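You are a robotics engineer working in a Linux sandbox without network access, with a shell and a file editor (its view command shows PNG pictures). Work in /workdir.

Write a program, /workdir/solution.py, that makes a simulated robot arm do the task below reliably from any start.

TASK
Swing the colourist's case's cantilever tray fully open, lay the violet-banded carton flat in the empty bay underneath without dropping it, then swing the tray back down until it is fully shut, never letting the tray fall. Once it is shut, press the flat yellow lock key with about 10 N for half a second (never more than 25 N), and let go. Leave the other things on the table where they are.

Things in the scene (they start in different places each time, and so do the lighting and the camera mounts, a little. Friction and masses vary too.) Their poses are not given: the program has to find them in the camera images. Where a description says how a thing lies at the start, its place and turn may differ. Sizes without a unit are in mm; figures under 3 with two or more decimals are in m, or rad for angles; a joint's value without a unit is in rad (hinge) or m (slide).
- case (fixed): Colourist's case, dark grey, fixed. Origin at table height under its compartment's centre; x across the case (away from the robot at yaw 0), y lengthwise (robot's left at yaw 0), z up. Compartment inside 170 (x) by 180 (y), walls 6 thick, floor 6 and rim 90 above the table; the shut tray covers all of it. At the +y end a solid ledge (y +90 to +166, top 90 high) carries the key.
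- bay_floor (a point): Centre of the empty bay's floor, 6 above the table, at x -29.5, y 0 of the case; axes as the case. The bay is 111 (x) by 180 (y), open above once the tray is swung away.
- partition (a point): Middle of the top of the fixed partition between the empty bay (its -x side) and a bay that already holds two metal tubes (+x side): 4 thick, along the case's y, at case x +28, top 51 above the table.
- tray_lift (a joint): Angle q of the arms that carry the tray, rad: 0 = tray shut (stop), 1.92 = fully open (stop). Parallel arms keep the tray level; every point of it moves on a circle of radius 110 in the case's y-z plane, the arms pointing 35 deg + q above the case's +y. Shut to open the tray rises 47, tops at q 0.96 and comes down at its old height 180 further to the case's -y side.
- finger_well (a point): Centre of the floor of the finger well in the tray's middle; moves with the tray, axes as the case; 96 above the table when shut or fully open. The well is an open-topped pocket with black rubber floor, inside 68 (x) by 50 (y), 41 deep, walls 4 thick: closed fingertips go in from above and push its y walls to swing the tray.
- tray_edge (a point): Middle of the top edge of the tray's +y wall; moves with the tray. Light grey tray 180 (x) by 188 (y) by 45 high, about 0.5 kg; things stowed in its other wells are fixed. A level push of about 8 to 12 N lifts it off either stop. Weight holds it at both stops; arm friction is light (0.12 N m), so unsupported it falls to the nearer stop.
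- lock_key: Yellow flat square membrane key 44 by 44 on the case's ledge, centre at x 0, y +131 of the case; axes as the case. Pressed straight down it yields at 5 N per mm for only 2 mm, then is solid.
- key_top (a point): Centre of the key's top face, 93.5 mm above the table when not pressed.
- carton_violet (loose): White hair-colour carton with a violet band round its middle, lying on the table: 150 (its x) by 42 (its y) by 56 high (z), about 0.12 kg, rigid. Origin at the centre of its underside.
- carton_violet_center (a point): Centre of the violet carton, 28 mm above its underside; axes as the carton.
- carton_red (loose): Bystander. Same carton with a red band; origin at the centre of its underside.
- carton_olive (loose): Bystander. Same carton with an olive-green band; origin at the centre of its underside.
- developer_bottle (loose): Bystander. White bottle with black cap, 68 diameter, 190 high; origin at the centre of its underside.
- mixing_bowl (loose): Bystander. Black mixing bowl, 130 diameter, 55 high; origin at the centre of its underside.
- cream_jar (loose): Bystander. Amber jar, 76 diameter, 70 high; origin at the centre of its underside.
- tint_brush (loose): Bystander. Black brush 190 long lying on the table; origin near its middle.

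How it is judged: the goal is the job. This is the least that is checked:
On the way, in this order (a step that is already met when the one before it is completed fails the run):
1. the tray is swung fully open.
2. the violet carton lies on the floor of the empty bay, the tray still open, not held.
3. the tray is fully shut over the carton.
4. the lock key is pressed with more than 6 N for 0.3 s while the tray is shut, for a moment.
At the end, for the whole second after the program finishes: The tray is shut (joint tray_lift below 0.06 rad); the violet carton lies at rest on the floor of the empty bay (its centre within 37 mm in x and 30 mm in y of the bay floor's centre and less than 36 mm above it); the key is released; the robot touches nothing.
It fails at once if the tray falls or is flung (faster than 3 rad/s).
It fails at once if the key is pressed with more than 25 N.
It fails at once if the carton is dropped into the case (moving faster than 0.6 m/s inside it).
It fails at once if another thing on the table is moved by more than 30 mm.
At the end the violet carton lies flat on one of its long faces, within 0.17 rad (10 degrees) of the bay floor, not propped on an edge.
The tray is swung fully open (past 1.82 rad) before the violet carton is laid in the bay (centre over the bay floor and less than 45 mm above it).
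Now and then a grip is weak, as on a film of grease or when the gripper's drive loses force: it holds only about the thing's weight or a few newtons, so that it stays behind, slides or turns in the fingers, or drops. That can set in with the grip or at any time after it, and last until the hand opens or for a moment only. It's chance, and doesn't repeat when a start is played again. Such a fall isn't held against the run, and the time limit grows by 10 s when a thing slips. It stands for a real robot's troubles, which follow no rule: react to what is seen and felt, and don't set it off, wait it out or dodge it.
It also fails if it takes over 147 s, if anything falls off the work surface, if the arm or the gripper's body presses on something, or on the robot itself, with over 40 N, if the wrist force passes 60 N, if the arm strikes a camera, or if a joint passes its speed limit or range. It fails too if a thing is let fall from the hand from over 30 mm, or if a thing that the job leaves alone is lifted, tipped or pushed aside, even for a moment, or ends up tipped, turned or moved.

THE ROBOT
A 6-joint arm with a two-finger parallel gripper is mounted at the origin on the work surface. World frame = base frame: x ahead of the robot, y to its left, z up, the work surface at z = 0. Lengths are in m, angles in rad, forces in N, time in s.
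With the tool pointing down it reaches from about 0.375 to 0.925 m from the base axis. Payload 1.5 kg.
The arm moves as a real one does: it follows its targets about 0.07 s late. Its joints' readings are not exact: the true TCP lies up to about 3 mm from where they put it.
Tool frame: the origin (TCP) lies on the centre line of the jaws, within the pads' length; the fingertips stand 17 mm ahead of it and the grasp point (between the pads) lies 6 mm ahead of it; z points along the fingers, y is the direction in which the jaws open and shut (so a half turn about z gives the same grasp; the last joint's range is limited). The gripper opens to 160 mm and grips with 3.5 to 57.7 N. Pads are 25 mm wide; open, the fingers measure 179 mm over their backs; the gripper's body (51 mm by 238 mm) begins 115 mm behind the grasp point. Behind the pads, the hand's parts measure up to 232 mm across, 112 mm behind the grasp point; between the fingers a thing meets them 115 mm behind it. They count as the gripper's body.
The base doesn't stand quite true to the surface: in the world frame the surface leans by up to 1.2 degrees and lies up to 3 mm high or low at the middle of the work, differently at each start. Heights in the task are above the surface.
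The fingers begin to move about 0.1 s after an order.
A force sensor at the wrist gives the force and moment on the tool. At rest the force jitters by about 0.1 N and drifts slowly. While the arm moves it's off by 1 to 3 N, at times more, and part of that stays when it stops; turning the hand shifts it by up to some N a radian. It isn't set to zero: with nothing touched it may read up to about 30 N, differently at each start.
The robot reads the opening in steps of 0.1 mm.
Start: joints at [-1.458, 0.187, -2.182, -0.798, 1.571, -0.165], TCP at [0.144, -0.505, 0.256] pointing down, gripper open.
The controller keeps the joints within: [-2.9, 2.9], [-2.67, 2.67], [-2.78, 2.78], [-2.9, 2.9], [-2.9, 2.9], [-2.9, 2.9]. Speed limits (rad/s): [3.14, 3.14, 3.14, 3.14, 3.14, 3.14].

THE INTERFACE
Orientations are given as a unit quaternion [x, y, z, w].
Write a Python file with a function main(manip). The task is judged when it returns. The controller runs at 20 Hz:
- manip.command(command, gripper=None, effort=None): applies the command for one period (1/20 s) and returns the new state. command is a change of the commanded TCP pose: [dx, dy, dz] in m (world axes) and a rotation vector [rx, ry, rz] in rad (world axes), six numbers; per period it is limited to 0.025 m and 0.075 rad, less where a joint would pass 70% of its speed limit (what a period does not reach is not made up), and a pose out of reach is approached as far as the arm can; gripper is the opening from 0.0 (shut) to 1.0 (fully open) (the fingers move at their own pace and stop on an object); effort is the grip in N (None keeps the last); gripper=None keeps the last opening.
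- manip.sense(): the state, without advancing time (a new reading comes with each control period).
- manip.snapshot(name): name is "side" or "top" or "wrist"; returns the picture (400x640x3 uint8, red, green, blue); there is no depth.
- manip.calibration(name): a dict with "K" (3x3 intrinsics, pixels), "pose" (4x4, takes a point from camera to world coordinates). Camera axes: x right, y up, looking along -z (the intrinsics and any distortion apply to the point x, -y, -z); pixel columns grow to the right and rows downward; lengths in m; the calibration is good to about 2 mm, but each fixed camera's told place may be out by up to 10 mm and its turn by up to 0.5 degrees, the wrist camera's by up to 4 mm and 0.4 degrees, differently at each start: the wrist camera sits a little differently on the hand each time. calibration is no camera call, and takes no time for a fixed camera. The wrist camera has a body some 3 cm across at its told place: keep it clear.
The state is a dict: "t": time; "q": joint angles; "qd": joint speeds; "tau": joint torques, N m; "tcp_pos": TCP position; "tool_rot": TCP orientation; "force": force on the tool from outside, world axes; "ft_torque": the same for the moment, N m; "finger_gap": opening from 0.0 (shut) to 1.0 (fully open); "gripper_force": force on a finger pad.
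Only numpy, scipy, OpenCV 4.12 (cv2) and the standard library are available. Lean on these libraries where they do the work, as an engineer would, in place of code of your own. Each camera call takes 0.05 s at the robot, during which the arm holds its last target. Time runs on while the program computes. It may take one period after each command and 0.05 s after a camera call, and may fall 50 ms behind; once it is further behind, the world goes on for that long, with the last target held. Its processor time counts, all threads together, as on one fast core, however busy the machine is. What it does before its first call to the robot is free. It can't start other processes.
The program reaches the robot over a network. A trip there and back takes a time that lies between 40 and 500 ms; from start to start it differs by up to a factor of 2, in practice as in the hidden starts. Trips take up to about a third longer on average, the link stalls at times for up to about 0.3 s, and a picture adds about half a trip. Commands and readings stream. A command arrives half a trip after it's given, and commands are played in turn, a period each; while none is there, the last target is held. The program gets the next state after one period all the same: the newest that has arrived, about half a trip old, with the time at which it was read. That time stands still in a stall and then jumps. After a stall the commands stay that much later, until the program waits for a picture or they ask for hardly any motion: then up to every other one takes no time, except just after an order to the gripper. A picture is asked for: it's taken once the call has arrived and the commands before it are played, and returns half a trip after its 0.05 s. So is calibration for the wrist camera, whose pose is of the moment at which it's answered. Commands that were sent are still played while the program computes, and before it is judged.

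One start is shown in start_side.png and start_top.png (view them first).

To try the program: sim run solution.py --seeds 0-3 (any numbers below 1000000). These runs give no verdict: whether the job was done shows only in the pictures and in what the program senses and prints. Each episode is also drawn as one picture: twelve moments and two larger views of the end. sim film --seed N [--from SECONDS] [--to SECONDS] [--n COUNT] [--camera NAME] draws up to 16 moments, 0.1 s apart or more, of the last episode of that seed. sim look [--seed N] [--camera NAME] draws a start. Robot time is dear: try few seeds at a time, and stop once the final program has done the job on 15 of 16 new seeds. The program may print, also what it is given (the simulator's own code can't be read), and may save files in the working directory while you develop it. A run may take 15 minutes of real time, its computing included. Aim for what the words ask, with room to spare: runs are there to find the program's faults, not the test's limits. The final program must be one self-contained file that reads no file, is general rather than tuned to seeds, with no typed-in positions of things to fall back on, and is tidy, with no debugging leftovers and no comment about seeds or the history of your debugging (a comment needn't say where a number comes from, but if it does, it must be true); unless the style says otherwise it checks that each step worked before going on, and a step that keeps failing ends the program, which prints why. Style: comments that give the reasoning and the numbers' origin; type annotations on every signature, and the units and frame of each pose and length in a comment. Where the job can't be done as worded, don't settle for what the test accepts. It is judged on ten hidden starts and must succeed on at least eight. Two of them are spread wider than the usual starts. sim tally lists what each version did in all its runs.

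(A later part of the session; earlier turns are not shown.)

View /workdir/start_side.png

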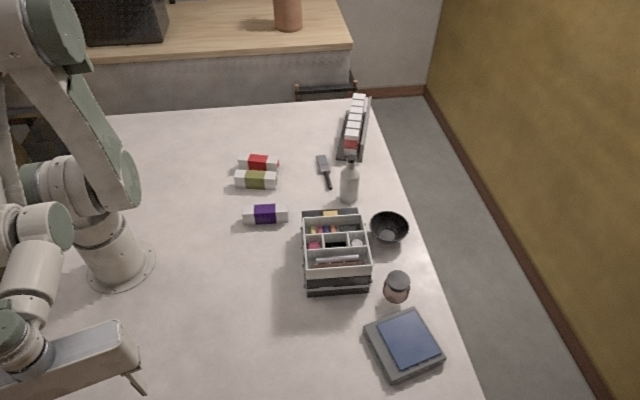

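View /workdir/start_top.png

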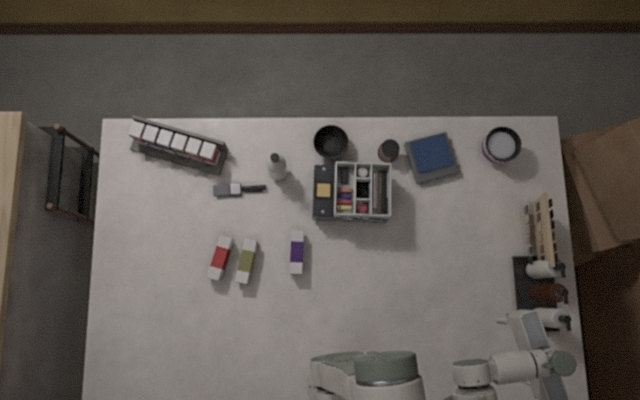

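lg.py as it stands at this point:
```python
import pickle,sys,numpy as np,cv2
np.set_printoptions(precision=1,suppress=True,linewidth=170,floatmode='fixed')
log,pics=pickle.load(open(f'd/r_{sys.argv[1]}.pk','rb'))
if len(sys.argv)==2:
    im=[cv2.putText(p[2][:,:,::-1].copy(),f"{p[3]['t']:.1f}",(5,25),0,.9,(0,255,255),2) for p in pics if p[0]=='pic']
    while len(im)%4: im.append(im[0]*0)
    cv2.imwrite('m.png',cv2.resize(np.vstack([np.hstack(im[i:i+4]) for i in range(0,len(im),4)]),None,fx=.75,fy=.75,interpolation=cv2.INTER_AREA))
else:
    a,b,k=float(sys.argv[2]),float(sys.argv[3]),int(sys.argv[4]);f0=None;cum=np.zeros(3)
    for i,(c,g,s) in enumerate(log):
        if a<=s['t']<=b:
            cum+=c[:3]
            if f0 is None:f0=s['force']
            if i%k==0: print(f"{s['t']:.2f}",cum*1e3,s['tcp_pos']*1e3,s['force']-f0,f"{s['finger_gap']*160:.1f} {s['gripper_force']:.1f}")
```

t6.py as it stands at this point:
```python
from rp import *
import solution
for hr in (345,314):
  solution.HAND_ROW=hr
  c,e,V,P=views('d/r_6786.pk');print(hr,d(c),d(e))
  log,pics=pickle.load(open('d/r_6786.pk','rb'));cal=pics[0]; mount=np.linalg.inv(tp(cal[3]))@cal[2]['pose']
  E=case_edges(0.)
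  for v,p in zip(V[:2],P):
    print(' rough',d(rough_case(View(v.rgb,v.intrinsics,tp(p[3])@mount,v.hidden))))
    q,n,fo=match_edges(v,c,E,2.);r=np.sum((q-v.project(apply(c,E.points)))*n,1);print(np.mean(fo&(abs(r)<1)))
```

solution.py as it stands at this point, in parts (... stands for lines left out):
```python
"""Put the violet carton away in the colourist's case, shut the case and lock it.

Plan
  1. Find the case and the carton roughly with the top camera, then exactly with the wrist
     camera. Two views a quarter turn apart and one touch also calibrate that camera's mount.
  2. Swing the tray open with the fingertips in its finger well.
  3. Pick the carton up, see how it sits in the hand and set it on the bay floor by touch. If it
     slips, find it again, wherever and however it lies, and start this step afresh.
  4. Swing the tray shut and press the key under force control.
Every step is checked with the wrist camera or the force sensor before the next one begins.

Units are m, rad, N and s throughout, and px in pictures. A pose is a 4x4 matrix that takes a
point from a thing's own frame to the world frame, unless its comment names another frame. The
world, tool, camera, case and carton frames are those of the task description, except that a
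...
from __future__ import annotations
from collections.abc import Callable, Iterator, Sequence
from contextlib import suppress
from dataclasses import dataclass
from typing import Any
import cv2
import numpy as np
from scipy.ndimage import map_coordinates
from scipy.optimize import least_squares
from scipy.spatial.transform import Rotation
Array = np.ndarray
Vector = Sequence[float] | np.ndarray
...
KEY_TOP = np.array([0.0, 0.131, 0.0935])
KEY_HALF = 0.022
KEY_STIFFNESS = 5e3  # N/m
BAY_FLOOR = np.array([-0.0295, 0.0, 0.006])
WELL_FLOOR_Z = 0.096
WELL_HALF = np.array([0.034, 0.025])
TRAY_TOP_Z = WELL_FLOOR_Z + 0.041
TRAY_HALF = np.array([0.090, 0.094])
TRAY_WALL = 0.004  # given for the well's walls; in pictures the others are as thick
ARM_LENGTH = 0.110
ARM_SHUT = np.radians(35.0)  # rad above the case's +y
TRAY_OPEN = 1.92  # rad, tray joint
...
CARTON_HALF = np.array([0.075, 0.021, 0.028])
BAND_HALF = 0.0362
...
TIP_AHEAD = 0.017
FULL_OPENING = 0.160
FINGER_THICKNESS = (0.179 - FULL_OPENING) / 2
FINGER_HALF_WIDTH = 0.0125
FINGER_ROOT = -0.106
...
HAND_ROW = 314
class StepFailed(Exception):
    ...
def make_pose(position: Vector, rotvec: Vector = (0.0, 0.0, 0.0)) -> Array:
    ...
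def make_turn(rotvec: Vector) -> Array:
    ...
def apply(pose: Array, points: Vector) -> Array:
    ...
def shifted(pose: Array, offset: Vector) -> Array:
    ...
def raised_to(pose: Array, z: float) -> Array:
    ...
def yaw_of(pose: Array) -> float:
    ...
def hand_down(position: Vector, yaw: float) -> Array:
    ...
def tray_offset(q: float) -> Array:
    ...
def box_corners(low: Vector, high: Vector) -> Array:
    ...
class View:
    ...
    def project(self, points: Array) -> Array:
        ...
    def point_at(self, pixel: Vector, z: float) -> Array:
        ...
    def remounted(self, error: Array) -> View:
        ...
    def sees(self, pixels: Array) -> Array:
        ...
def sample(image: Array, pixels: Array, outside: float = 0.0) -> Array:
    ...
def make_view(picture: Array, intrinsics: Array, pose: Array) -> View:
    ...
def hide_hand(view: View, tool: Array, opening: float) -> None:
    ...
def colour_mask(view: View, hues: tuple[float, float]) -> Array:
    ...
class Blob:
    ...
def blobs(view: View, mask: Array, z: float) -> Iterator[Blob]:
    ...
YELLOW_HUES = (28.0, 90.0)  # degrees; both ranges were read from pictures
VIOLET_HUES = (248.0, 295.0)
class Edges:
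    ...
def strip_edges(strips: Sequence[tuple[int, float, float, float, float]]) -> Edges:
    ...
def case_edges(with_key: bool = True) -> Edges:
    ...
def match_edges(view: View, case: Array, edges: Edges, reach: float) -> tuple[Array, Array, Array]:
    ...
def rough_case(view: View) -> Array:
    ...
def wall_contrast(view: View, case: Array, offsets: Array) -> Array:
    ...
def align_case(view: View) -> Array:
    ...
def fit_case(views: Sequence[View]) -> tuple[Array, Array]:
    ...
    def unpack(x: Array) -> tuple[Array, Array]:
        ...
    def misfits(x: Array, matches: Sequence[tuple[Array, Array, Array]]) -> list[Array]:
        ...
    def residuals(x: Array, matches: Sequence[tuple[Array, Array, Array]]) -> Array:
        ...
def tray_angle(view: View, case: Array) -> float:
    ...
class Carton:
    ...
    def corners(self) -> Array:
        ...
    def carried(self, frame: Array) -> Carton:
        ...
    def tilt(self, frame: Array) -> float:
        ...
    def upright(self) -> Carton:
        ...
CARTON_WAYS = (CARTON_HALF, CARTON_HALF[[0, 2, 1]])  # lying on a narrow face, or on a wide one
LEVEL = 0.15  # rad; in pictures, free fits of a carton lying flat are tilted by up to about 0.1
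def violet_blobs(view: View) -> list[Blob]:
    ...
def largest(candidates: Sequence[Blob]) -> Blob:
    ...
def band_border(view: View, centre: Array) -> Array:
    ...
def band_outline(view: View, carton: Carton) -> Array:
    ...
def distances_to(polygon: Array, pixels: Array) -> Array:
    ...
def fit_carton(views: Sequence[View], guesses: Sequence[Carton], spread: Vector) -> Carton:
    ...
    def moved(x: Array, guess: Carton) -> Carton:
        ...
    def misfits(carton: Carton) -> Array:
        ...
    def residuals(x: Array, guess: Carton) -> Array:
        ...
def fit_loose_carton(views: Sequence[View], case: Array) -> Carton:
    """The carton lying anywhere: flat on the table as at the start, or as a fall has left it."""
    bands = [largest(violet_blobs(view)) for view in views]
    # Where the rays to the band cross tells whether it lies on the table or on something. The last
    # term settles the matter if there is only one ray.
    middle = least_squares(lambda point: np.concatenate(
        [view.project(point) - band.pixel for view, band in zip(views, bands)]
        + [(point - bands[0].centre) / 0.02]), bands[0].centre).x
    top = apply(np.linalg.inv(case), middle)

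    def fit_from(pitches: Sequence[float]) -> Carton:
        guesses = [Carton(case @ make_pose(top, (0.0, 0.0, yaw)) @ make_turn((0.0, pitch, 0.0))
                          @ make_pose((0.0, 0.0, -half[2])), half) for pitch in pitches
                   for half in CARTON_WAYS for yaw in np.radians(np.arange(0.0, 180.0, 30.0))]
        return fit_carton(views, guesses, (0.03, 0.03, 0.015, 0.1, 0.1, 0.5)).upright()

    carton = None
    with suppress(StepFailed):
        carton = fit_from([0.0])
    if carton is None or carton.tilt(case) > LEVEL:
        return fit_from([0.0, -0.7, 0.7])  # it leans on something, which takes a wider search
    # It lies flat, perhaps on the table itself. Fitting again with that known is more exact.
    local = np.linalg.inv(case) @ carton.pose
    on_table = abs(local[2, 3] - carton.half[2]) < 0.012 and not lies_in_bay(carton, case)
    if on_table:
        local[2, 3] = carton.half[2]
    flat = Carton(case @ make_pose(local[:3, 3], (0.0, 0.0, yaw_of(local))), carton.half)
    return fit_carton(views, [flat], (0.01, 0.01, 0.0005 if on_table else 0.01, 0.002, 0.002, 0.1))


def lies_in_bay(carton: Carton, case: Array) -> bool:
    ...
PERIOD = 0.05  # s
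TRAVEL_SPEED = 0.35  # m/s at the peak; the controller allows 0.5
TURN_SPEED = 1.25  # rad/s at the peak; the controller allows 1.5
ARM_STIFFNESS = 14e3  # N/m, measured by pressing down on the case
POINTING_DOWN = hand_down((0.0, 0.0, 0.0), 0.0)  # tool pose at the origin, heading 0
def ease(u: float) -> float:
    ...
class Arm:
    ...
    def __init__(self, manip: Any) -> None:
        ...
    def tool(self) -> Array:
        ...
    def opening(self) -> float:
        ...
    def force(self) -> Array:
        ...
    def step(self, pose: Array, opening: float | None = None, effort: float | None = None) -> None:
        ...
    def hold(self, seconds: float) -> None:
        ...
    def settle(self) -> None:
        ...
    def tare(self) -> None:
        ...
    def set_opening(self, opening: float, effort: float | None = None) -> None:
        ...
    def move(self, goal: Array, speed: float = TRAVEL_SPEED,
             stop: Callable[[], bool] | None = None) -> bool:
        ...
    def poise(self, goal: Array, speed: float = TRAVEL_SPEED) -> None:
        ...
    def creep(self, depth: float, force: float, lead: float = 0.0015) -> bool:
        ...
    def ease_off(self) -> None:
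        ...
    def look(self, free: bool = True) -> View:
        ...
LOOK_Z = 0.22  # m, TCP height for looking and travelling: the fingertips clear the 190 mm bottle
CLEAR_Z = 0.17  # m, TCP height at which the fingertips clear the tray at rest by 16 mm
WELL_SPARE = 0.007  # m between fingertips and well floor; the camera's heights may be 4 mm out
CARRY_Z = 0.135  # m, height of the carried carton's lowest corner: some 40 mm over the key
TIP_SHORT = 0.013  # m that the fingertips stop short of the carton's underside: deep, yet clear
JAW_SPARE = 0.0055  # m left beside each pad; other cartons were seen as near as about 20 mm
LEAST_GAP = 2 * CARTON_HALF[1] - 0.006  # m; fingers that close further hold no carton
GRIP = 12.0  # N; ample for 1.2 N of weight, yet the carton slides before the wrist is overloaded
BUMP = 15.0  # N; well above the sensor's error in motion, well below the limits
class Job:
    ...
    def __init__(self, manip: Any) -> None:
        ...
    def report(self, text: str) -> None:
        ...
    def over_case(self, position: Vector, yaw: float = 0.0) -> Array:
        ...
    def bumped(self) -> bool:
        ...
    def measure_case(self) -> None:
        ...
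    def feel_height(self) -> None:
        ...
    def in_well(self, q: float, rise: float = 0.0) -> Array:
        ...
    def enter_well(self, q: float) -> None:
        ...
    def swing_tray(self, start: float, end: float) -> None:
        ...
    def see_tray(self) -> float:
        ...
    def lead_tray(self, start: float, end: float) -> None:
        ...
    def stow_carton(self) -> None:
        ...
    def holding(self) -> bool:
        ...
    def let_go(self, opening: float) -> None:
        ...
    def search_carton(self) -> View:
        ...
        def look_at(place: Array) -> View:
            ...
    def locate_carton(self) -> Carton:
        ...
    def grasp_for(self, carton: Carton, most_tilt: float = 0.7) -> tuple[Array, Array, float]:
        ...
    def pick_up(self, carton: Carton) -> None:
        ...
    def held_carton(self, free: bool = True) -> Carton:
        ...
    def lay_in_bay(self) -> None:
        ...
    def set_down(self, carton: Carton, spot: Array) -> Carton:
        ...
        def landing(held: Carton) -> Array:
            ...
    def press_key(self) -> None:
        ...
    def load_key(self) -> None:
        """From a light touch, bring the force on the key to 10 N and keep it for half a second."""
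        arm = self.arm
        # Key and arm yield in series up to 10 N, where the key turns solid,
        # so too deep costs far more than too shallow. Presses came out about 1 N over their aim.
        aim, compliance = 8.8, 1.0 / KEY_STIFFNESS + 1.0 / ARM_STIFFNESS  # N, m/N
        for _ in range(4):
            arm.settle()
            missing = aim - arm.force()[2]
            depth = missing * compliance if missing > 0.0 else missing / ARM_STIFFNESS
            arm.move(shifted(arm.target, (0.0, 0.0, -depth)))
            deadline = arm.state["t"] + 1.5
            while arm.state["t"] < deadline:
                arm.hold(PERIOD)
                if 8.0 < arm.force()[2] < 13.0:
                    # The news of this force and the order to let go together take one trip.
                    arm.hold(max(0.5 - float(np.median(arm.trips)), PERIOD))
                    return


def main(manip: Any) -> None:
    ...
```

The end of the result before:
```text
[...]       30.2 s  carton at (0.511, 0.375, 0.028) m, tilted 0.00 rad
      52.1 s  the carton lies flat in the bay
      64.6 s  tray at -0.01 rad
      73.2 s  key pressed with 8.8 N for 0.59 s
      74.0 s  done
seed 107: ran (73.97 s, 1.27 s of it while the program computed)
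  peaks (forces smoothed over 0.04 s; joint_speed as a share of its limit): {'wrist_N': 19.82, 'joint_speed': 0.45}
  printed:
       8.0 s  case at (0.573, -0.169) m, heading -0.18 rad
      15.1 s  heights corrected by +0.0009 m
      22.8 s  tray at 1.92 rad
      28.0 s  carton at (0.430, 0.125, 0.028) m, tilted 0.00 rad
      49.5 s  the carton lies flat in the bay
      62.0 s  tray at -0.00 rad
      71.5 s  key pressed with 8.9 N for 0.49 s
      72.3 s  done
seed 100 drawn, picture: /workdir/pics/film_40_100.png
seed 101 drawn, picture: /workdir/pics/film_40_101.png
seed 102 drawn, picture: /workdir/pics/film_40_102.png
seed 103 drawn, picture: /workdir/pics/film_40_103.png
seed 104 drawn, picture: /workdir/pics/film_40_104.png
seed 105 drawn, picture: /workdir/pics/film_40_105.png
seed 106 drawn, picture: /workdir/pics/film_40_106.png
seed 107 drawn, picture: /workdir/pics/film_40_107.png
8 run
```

```bash
cd /workdir; python3 lg.py 2900
```

View /workdir/m.png

View /workdir/pics/film_40_100.png

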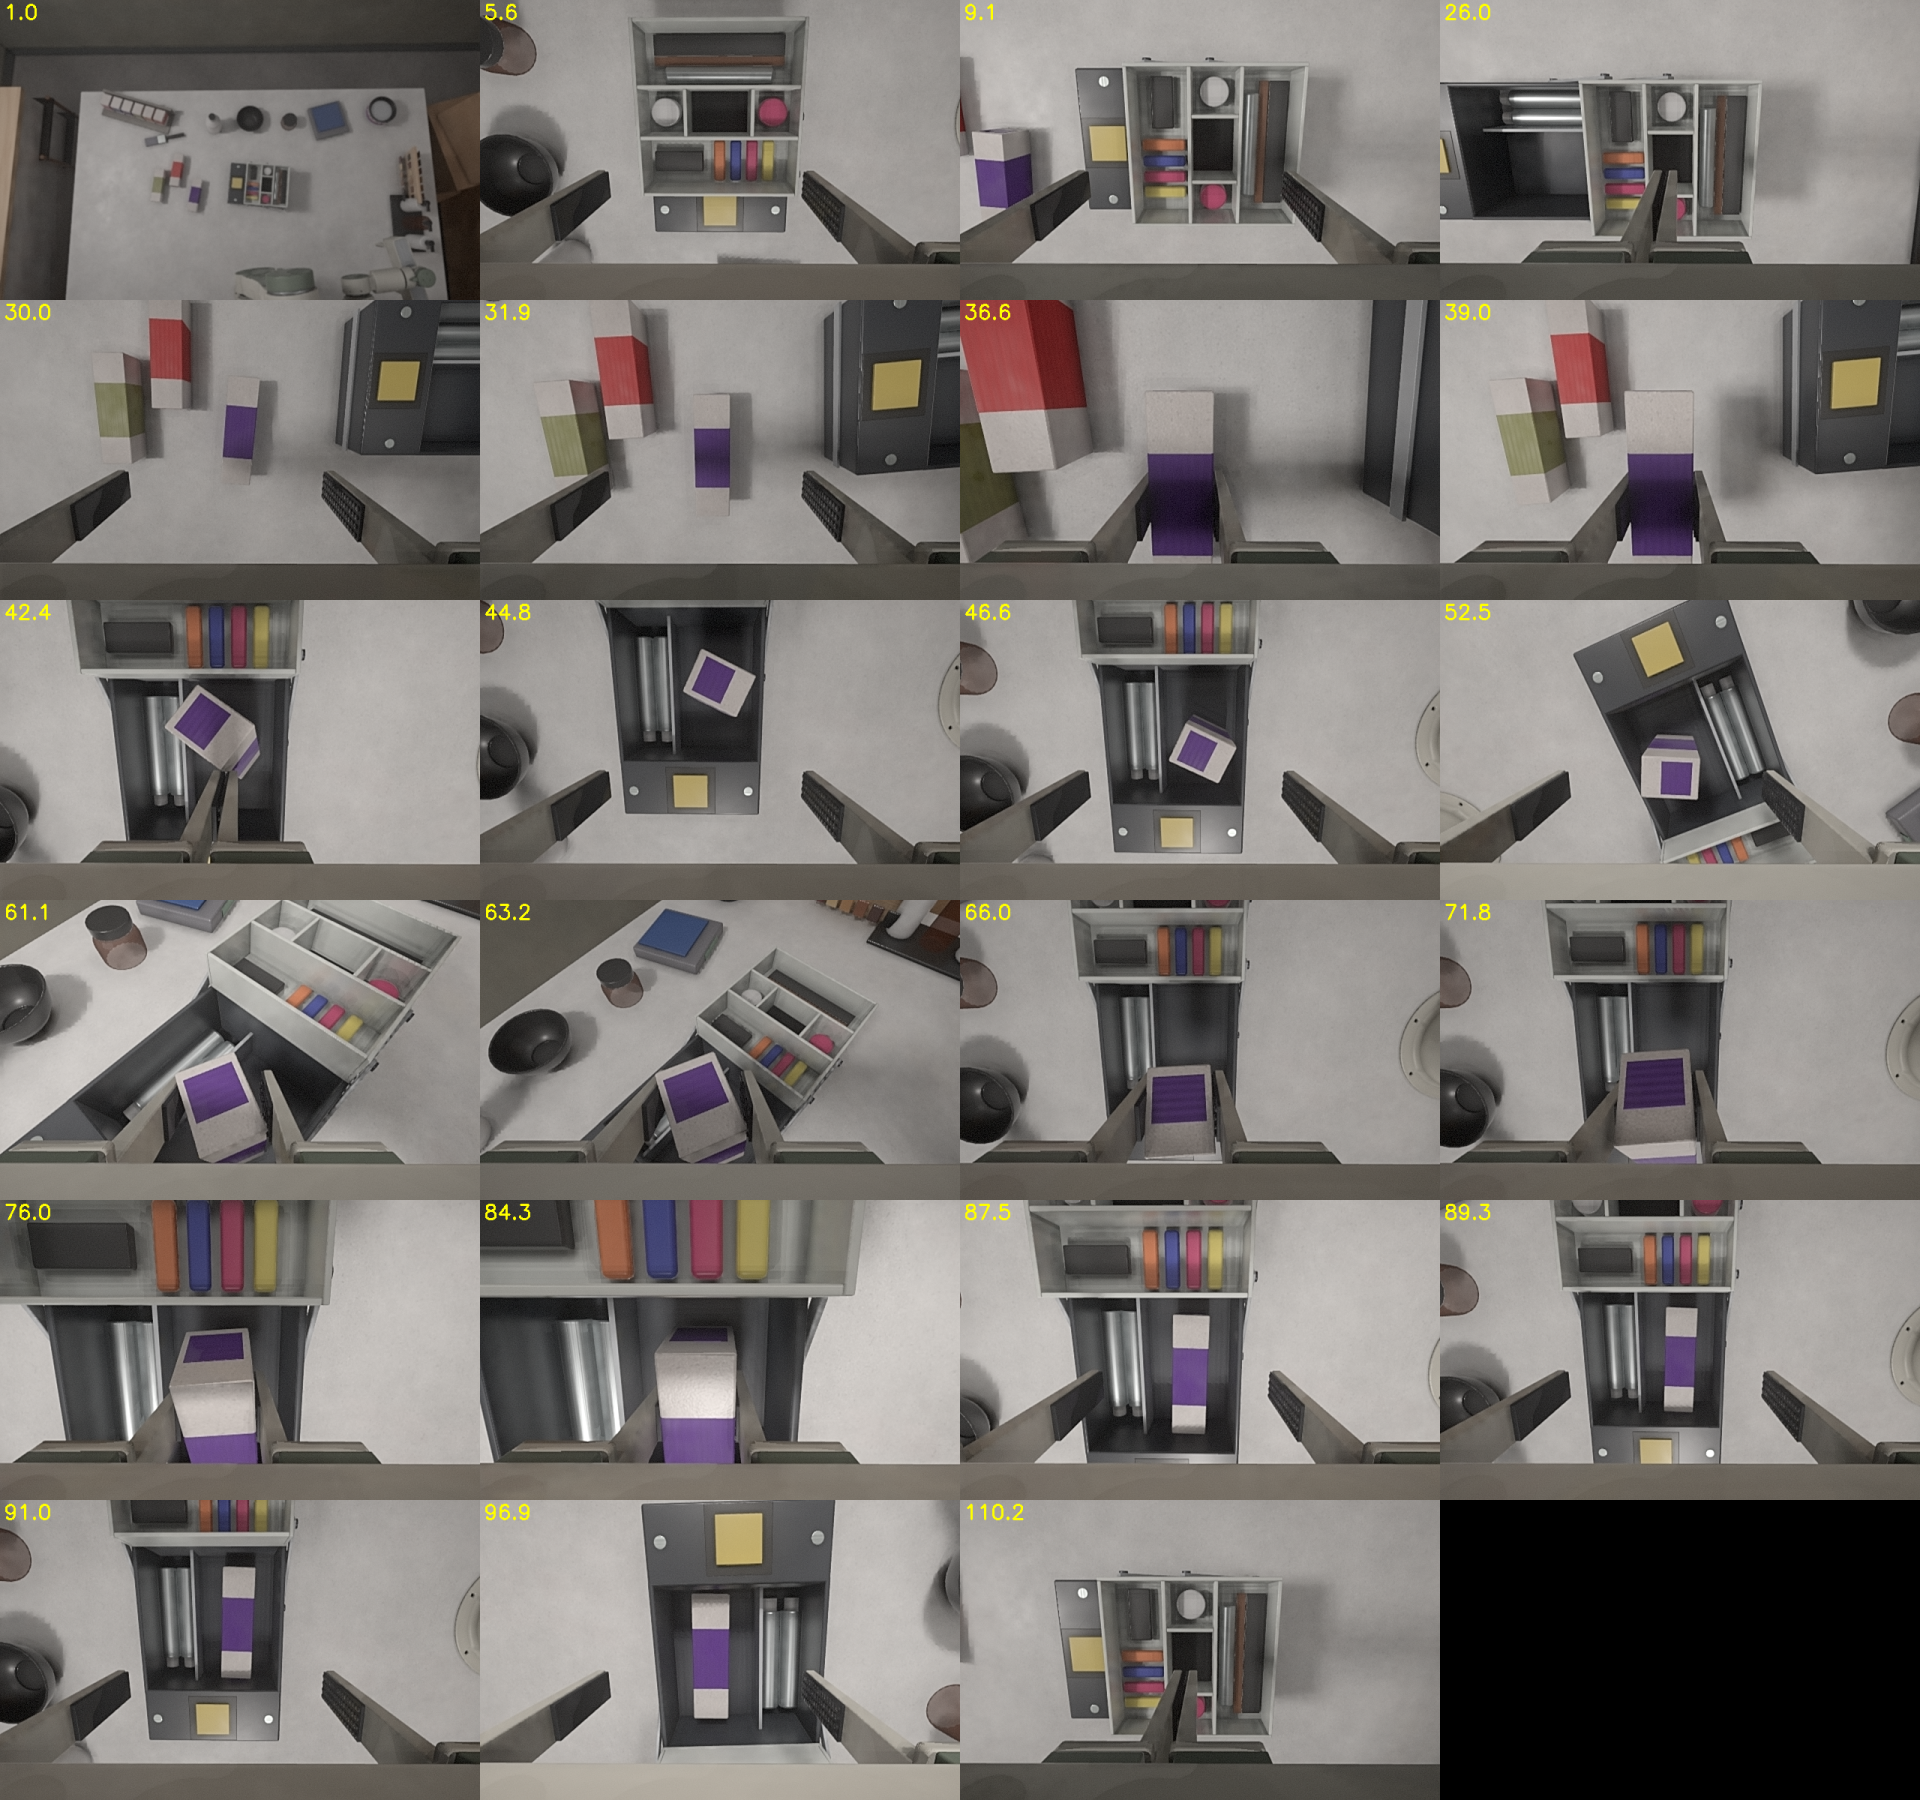

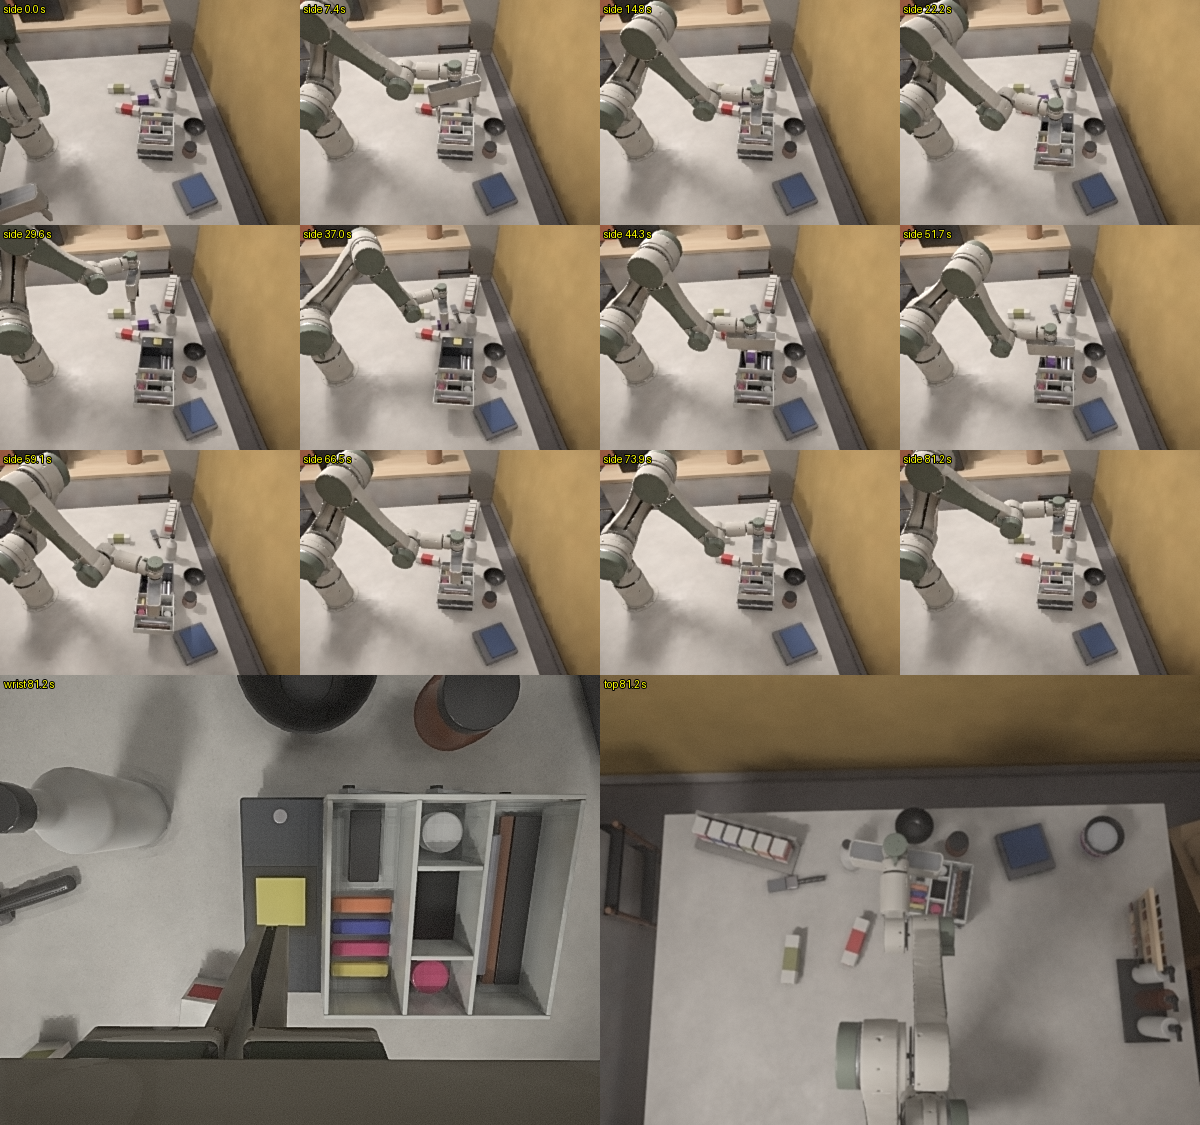

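```bash
cd /workdir; sim run solution.py --seeds 108-115 | grep -v drawn; sim film --seed 100 --from 0 --to 200 --n 2 --camera top; python3 -c "
import cv2;print(cv2.imread('pics/part_0_100.png') is None)"; ls -t pics | head -3
```

```text
seed 108: ran (72.98 s, 1.46 s of it while the program computed)
  peaks (forces smoothed over 0.04 s; joint_speed as a share of its limit): {'wrist_N': 21.43, 'joint_speed': 0.5}
  printed:
       8.2 s  case at (0.522, -0.021) m, heading -0.09 rad
      15.1 s  heights corrected by +0.0011 m
      22.8 s  tray at 1.93 rad
      28.9 s  carton at (0.389, 0.327, 0.028) m, tilted 0.00 rad
      49.7 s  the carton lies flat in the bay
      62.2 s  tray at -0.00 rad
      70.5 s  key pressed with 10.0 N for 0.54 s
      71.3 s  done
seed 109: ran (74.73 s, 1.9 s of it while the program computed)
  peaks (forces smoothed over 0.04 s; joint_speed as a share of its limit): {'wrist_N': 21.24, 'joint_speed': 0.46}
  printed:
       7.7 s  case at (0.519, -0.179) m, heading -0.19 rad
      15.2 s  heights corrected by +0.0004 m
      22.9 s  tray at 1.93 rad
      29.4 s  carton at (0.622, 0.338, 0.027) m, tilted 0.00 rad
      51.1 s  the carton lies flat in the bay
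      63.6 s  tray at 0.00 rad
      72.3 s  key pressed with 8.6 N for 0.59 s
      73.1 s  done
seed 110: ran (83.59 s, 1.34 s of it while the program computed)
  peaks (forces smoothed over 0.04 s; joint_speed as a share of its limit): {'wrist_N': 17.97, 'joint_speed': 0.56}
  printed:
       8.7 s  case at (0.534, -0.132) m, heading 0.14 rad
      18.4 s  heights corrected by -0.0027 m
      26.5 s  tray at 1.93 rad
      32.4 s  carton at (0.575, 0.199, 0.028) m, tilted 0.00 rad
      57.2 s  the carton lies flat in the bay
      70.3 s  tray at 0.01 rad
      80.9 s  key pressed with 8.8 N for 0.65 s
      81.7 s  done
seed 111: ran (83.64 s, 1.78 s of it while the program computed)
  peaks (forces smoothed over 0.04 s; joint_speed as a share of its limit): {'wrist_N': 18.68, 'joint_speed': 0.46}
  printed:
       8.4 s  case at (0.596, -0.066) m, heading 0.04 rad
      15.6 s  heights corrected by -0.0003 m
      23.2 s  tray at 1.93 rad
      29.2 s  carton at (0.518, 0.370, 0.028) m, tilted 0.00 rad
      35.6 s  the carton has slipped out of the hand; trying again
      39.1 s  carton at (0.517, 0.368, 0.028) m, tilted 0.00 rad
      60.1 s  the carton lies flat in the bay
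      72.6 s  tray at 0.01 rad
      81.2 s  key pressed with 9.0 N for 0.65 s
      82.0 s  done
seed 112: ran (84.47 s, 1.06 s of it while the program computed)
  peaks (forces smoothed over 0.04 s; joint_speed as a share of its limit): {'wrist_N': 16.64, 'joint_speed': 0.4}
  printed:
       9.5 s  case at (0.676, -0.025) m, heading -0.04 rad
      17.5 s  heights corrected by -0.0014 m
      25.4 s  tray at 1.93 rad
      34.7 s  carton at (0.550, 0.433, 0.021) m, tilted 0.00 rad
      59.1 s  the carton lies flat in the bay
      71.8 s  tray at -0.01 rad
      81.8 s  key pressed with 8.9 N for 0.65 s
      82.6 s  done
seed 113: ran (85.31 s, 1.56 s of it while the program computed)
  peaks (forces smoothed over 0.04 s; joint_speed as a share of its limit): {'wrist_N': 19.13, 'joint_speed': 0.41}
  printed:
       9.4 s  case at (0.506, -0.013) m, heading -0.02 rad
      18.8 s  heights corrected by -0.0005 m
      26.8 s  tray at 1.93 rad
      34.2 s  carton at (0.493, 0.360, 0.033) m, tilted 0.00 rad
      58.9 s  the carton lies flat in the bay
      72.1 s  tray at 0.00 rad
      82.6 s  key pressed with 8.8 N for 0.72 s
      83.3 s  done
seed 114: ran (76.76 s, 1.41 s of it while the program computed)
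  peaks (forces smoothed over 0.04 s; joint_speed as a share of its limit): {'wrist_N': 15.38, 'joint_speed': 0.46}
  printed:
       8.9 s  case at (0.609, -0.069) m, heading -0.19 rad
      16.1 s  heights corrected by +0.0013 m
      24.0 s  tray at 1.93 rad
      29.0 s  carton at (0.605, 0.163, 0.025) m, tilted 0.00 rad
      52.0 s  the carton lies flat in the bay
      64.7 s  tray at -0.01 rad
      74.2 s  key pressed with 8.5 N for 0.60 s
      75.0 s  done
seed 115: ran (84.58 s, 1.34 s of it while the program computed)
  peaks (forces smoothed over 0.04 s; joint_speed as a share of its limit): {'wrist_N': 18.57, 'joint_speed': 0.41}
  printed:
       8.9 s  case at (0.475, -0.138) m, heading 0.15 rad
      16.5 s  heights corrected by +0.0026 m
      24.5 s  tray at 1.92 rad
      32.8 s  carton at (0.443, 0.320, 0.027) m, tilted 0.00 rad
      58.3 s  the carton lies flat in the bay
      71.4 s  tray at 0.01 rad
      81.9 s  key pressed with 9.0 N for 0.75 s
      82.7 s  done
8 run
picture: /workdir/pics/part_1_100.png
True
part_1_100.png
film_48_115.png
film_48_114.png
[ WARN:0@0.007] global loadsave.cpp:275 findDecoder imread_('pics/part_0_100.png'): can't open/read file: check file path/integrity
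```

```bash
cd /workdir; for s in $(seq 101 115); do sim film --seed $s --from 0 --to 200 --n 2 --camera top; done >/dev/null; python3 -c "
import cv2,glob,numpy as np
o=[]
for s in range(100,116):
    im=cv2.imread(sorted(glob.glob(f'pics/part_*_{s}.png'))[-1]);h,w=im.shape[:2]
    if s==100: print(im.shape);cv2.imwrite('z.png',im)
    k=4 if w/h>4 else 2
    a,b=[cv2.cvtColor(im[:,i*w//k:(i+1)*w//k],cv2.COLOR_BGR2GRAY) for i in (0,1)]
    b=np.clip(b*(np.median(a)/np.median(b)),0,255).astype(np.uint8)
    x=np.dstack([a,b,a]);H,W=a.shape
    o.append(cv2.putText(cv2.resize(x[int(.25*H):int(.8*H),int(.1*W):int(.8*W)],(480,283),interpolation=cv2.INTER_CUBIC),str(s),(5,275),0,.8,(0,255,255),2))
cv2.imwrite('m.png',np.vstack([np.hstack(o[i:i+4]) for i in (0,4,8,12)]))"; sim film --seed 111 --from 31 --to 46 --n 12 --camera wrist; sim tally; md5sum solution.py
```

View /workdir/m.png

```text
(450, 1200, 3)
picture: /workdir/pics/part_17_111.png
versions 1-5: 12 runs
version 6, dev.py: 6 runs, on seeds 11,13,17-19,21; peak wrist force 22 N, highest fall 0 mm, largest shift of a thing to be left alone 0 mm
version 7, dev.py: 1 runs, on seeds 11; peak wrist force 22 N, highest fall 0 mm, largest shift of a thing to be left alone 0 mm
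version 8, iA.py: 1 runs, on seeds 13; peak wrist force 25 N, highest fall 34 mm, largest shift of a thing to be left alone 0 mm
version 9, iB.py: 1 runs, on seeds 17; peak wrist force 20 N, highest fall 59 mm, largest shift of a thing to be left alone 2 mm
version 10, iC.py: 1 runs, on seeds 18; peak wrist force 23 N, highest fall 39 mm, largest shift of a thing to be left alone 0 mm
version 11, iD.py: 1 runs, on seeds 19; peak wrist force 23 N, highest fall 46 mm, largest shift of a thing to be left alone 0 mm
version 12, iD.py: 1 runs, on seeds 21; peak wrist force 15 N, highest fall 0 mm, largest shift of a thing to be left alone 0 mm
version 13, dev.py: 5 runs, on seeds 22,28,31-32,38; peak wrist force 20 N, highest fall 0 mm, largest shift of a thing to be left alone 0 mm
version 14, iA.py: 1 runs, on seeds 13; peak wrist force 22 N, highest fall 23 mm, largest shift of a thing to be left alone 0 mm
version 15, iD.py: 1 runs, on seeds 23; peak wrist force 20 N, highest fall 0 mm, largest shift of a thing to be left alone 0 mm
version 16, iA.py: 1 runs, on seeds 13; peak wrist force 21 N, highest fall 23 mm, largest shift of a thing to be left alone 0 mm
version 17, solution.py as it stands: 16 runs, on seeds 100-115; peak wrist force 21 N, highest fall 0 mm, largest shift of a thing to be left alone 0 mm
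0a3ec6186faf171a6361ed5443c0d3fa  solution.py
```

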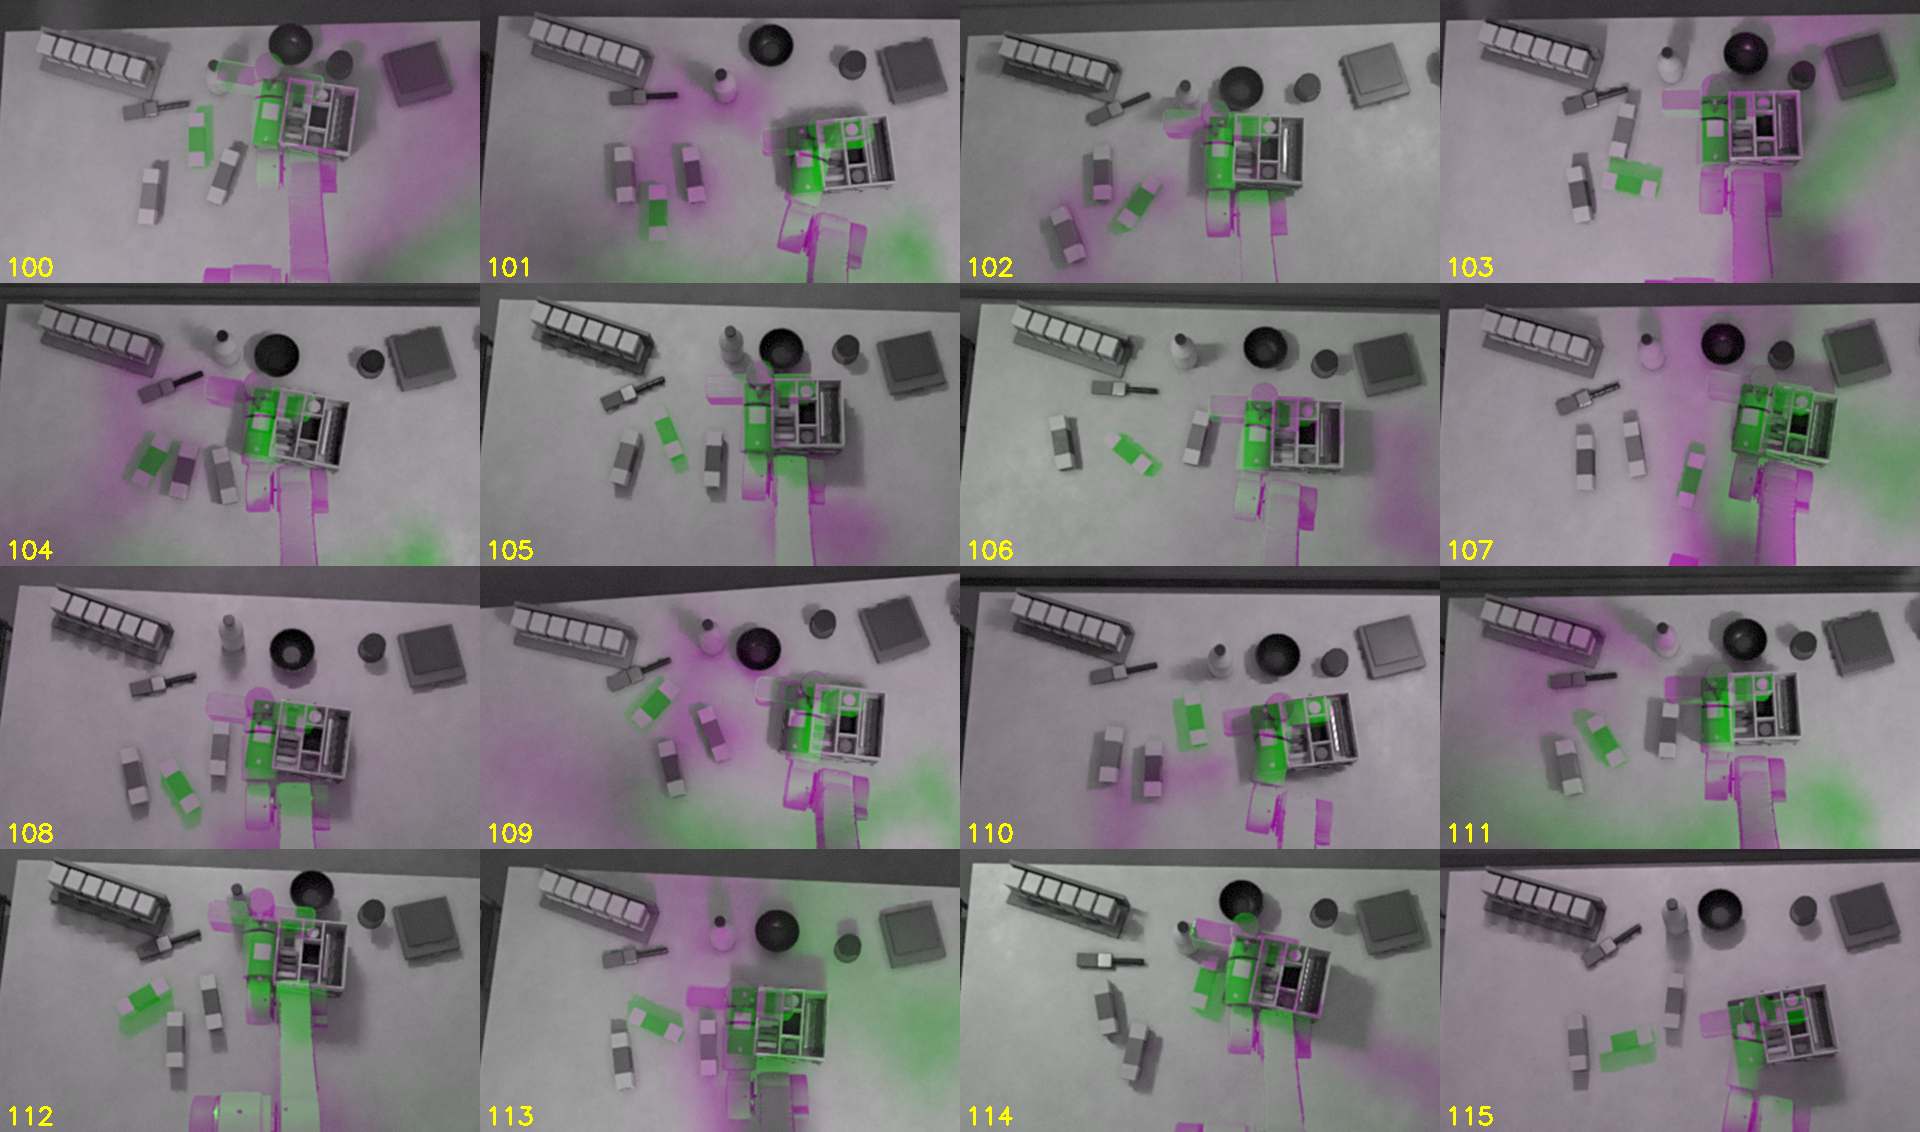

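```bash
cd /workdir; cp solution.py /tmp/tested.py; python3 - <<'E'
exec(open('ed.py').read())
rep("slips, find it again, wherever and however it lies, and start this step afresh.","slips, find it again, flat or propped up, and start this step afresh.")
rep(" Presses came out about 1 N over their aim."," Hence the aim is a little short.")
rep("The carton lying anywhere: flat","The loose carton: flat")
open('solution.py','w').write(s)
import ast
def code(p):
    t=ast.parse(open(p).read())
    for n in ast.walk(t):
        if isinstance(n,(ast.Module,ast.FunctionDef,ast.ClassDef)) and ast.get_docstring(n): n.body=n.body[1:]
    return ast.dump(t)
print('same code:',code('solution.py')==code('/tmp/tested.py'))
print('unannotated:',[n.name for n in ast.walk(ast.parse(s)) if isinstance(n,ast.FunctionDef) and (n.returns is None or any(a.annotation is None and a.arg!='self' for a in n.args.args))])
E
python3 -c "import solution"; grep -n -i "seed\|open(\|pickle" solution.py; mkdir -p dev_scratch; mv d e?.py p?.py t*.py i[A-D].py inj.py wrap.py dev.py sd.py v1.py rp.py lg.py ed.py mk.sh m*.png z.png dev_scratch/; rm -rf __pycache__; ls
```

```text
same code: True
unannotated: []
dev_scratch
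pics
solution.py
start_side.png
start_top.png
mv: cannot stat 'ed.py': No such file or directory
```

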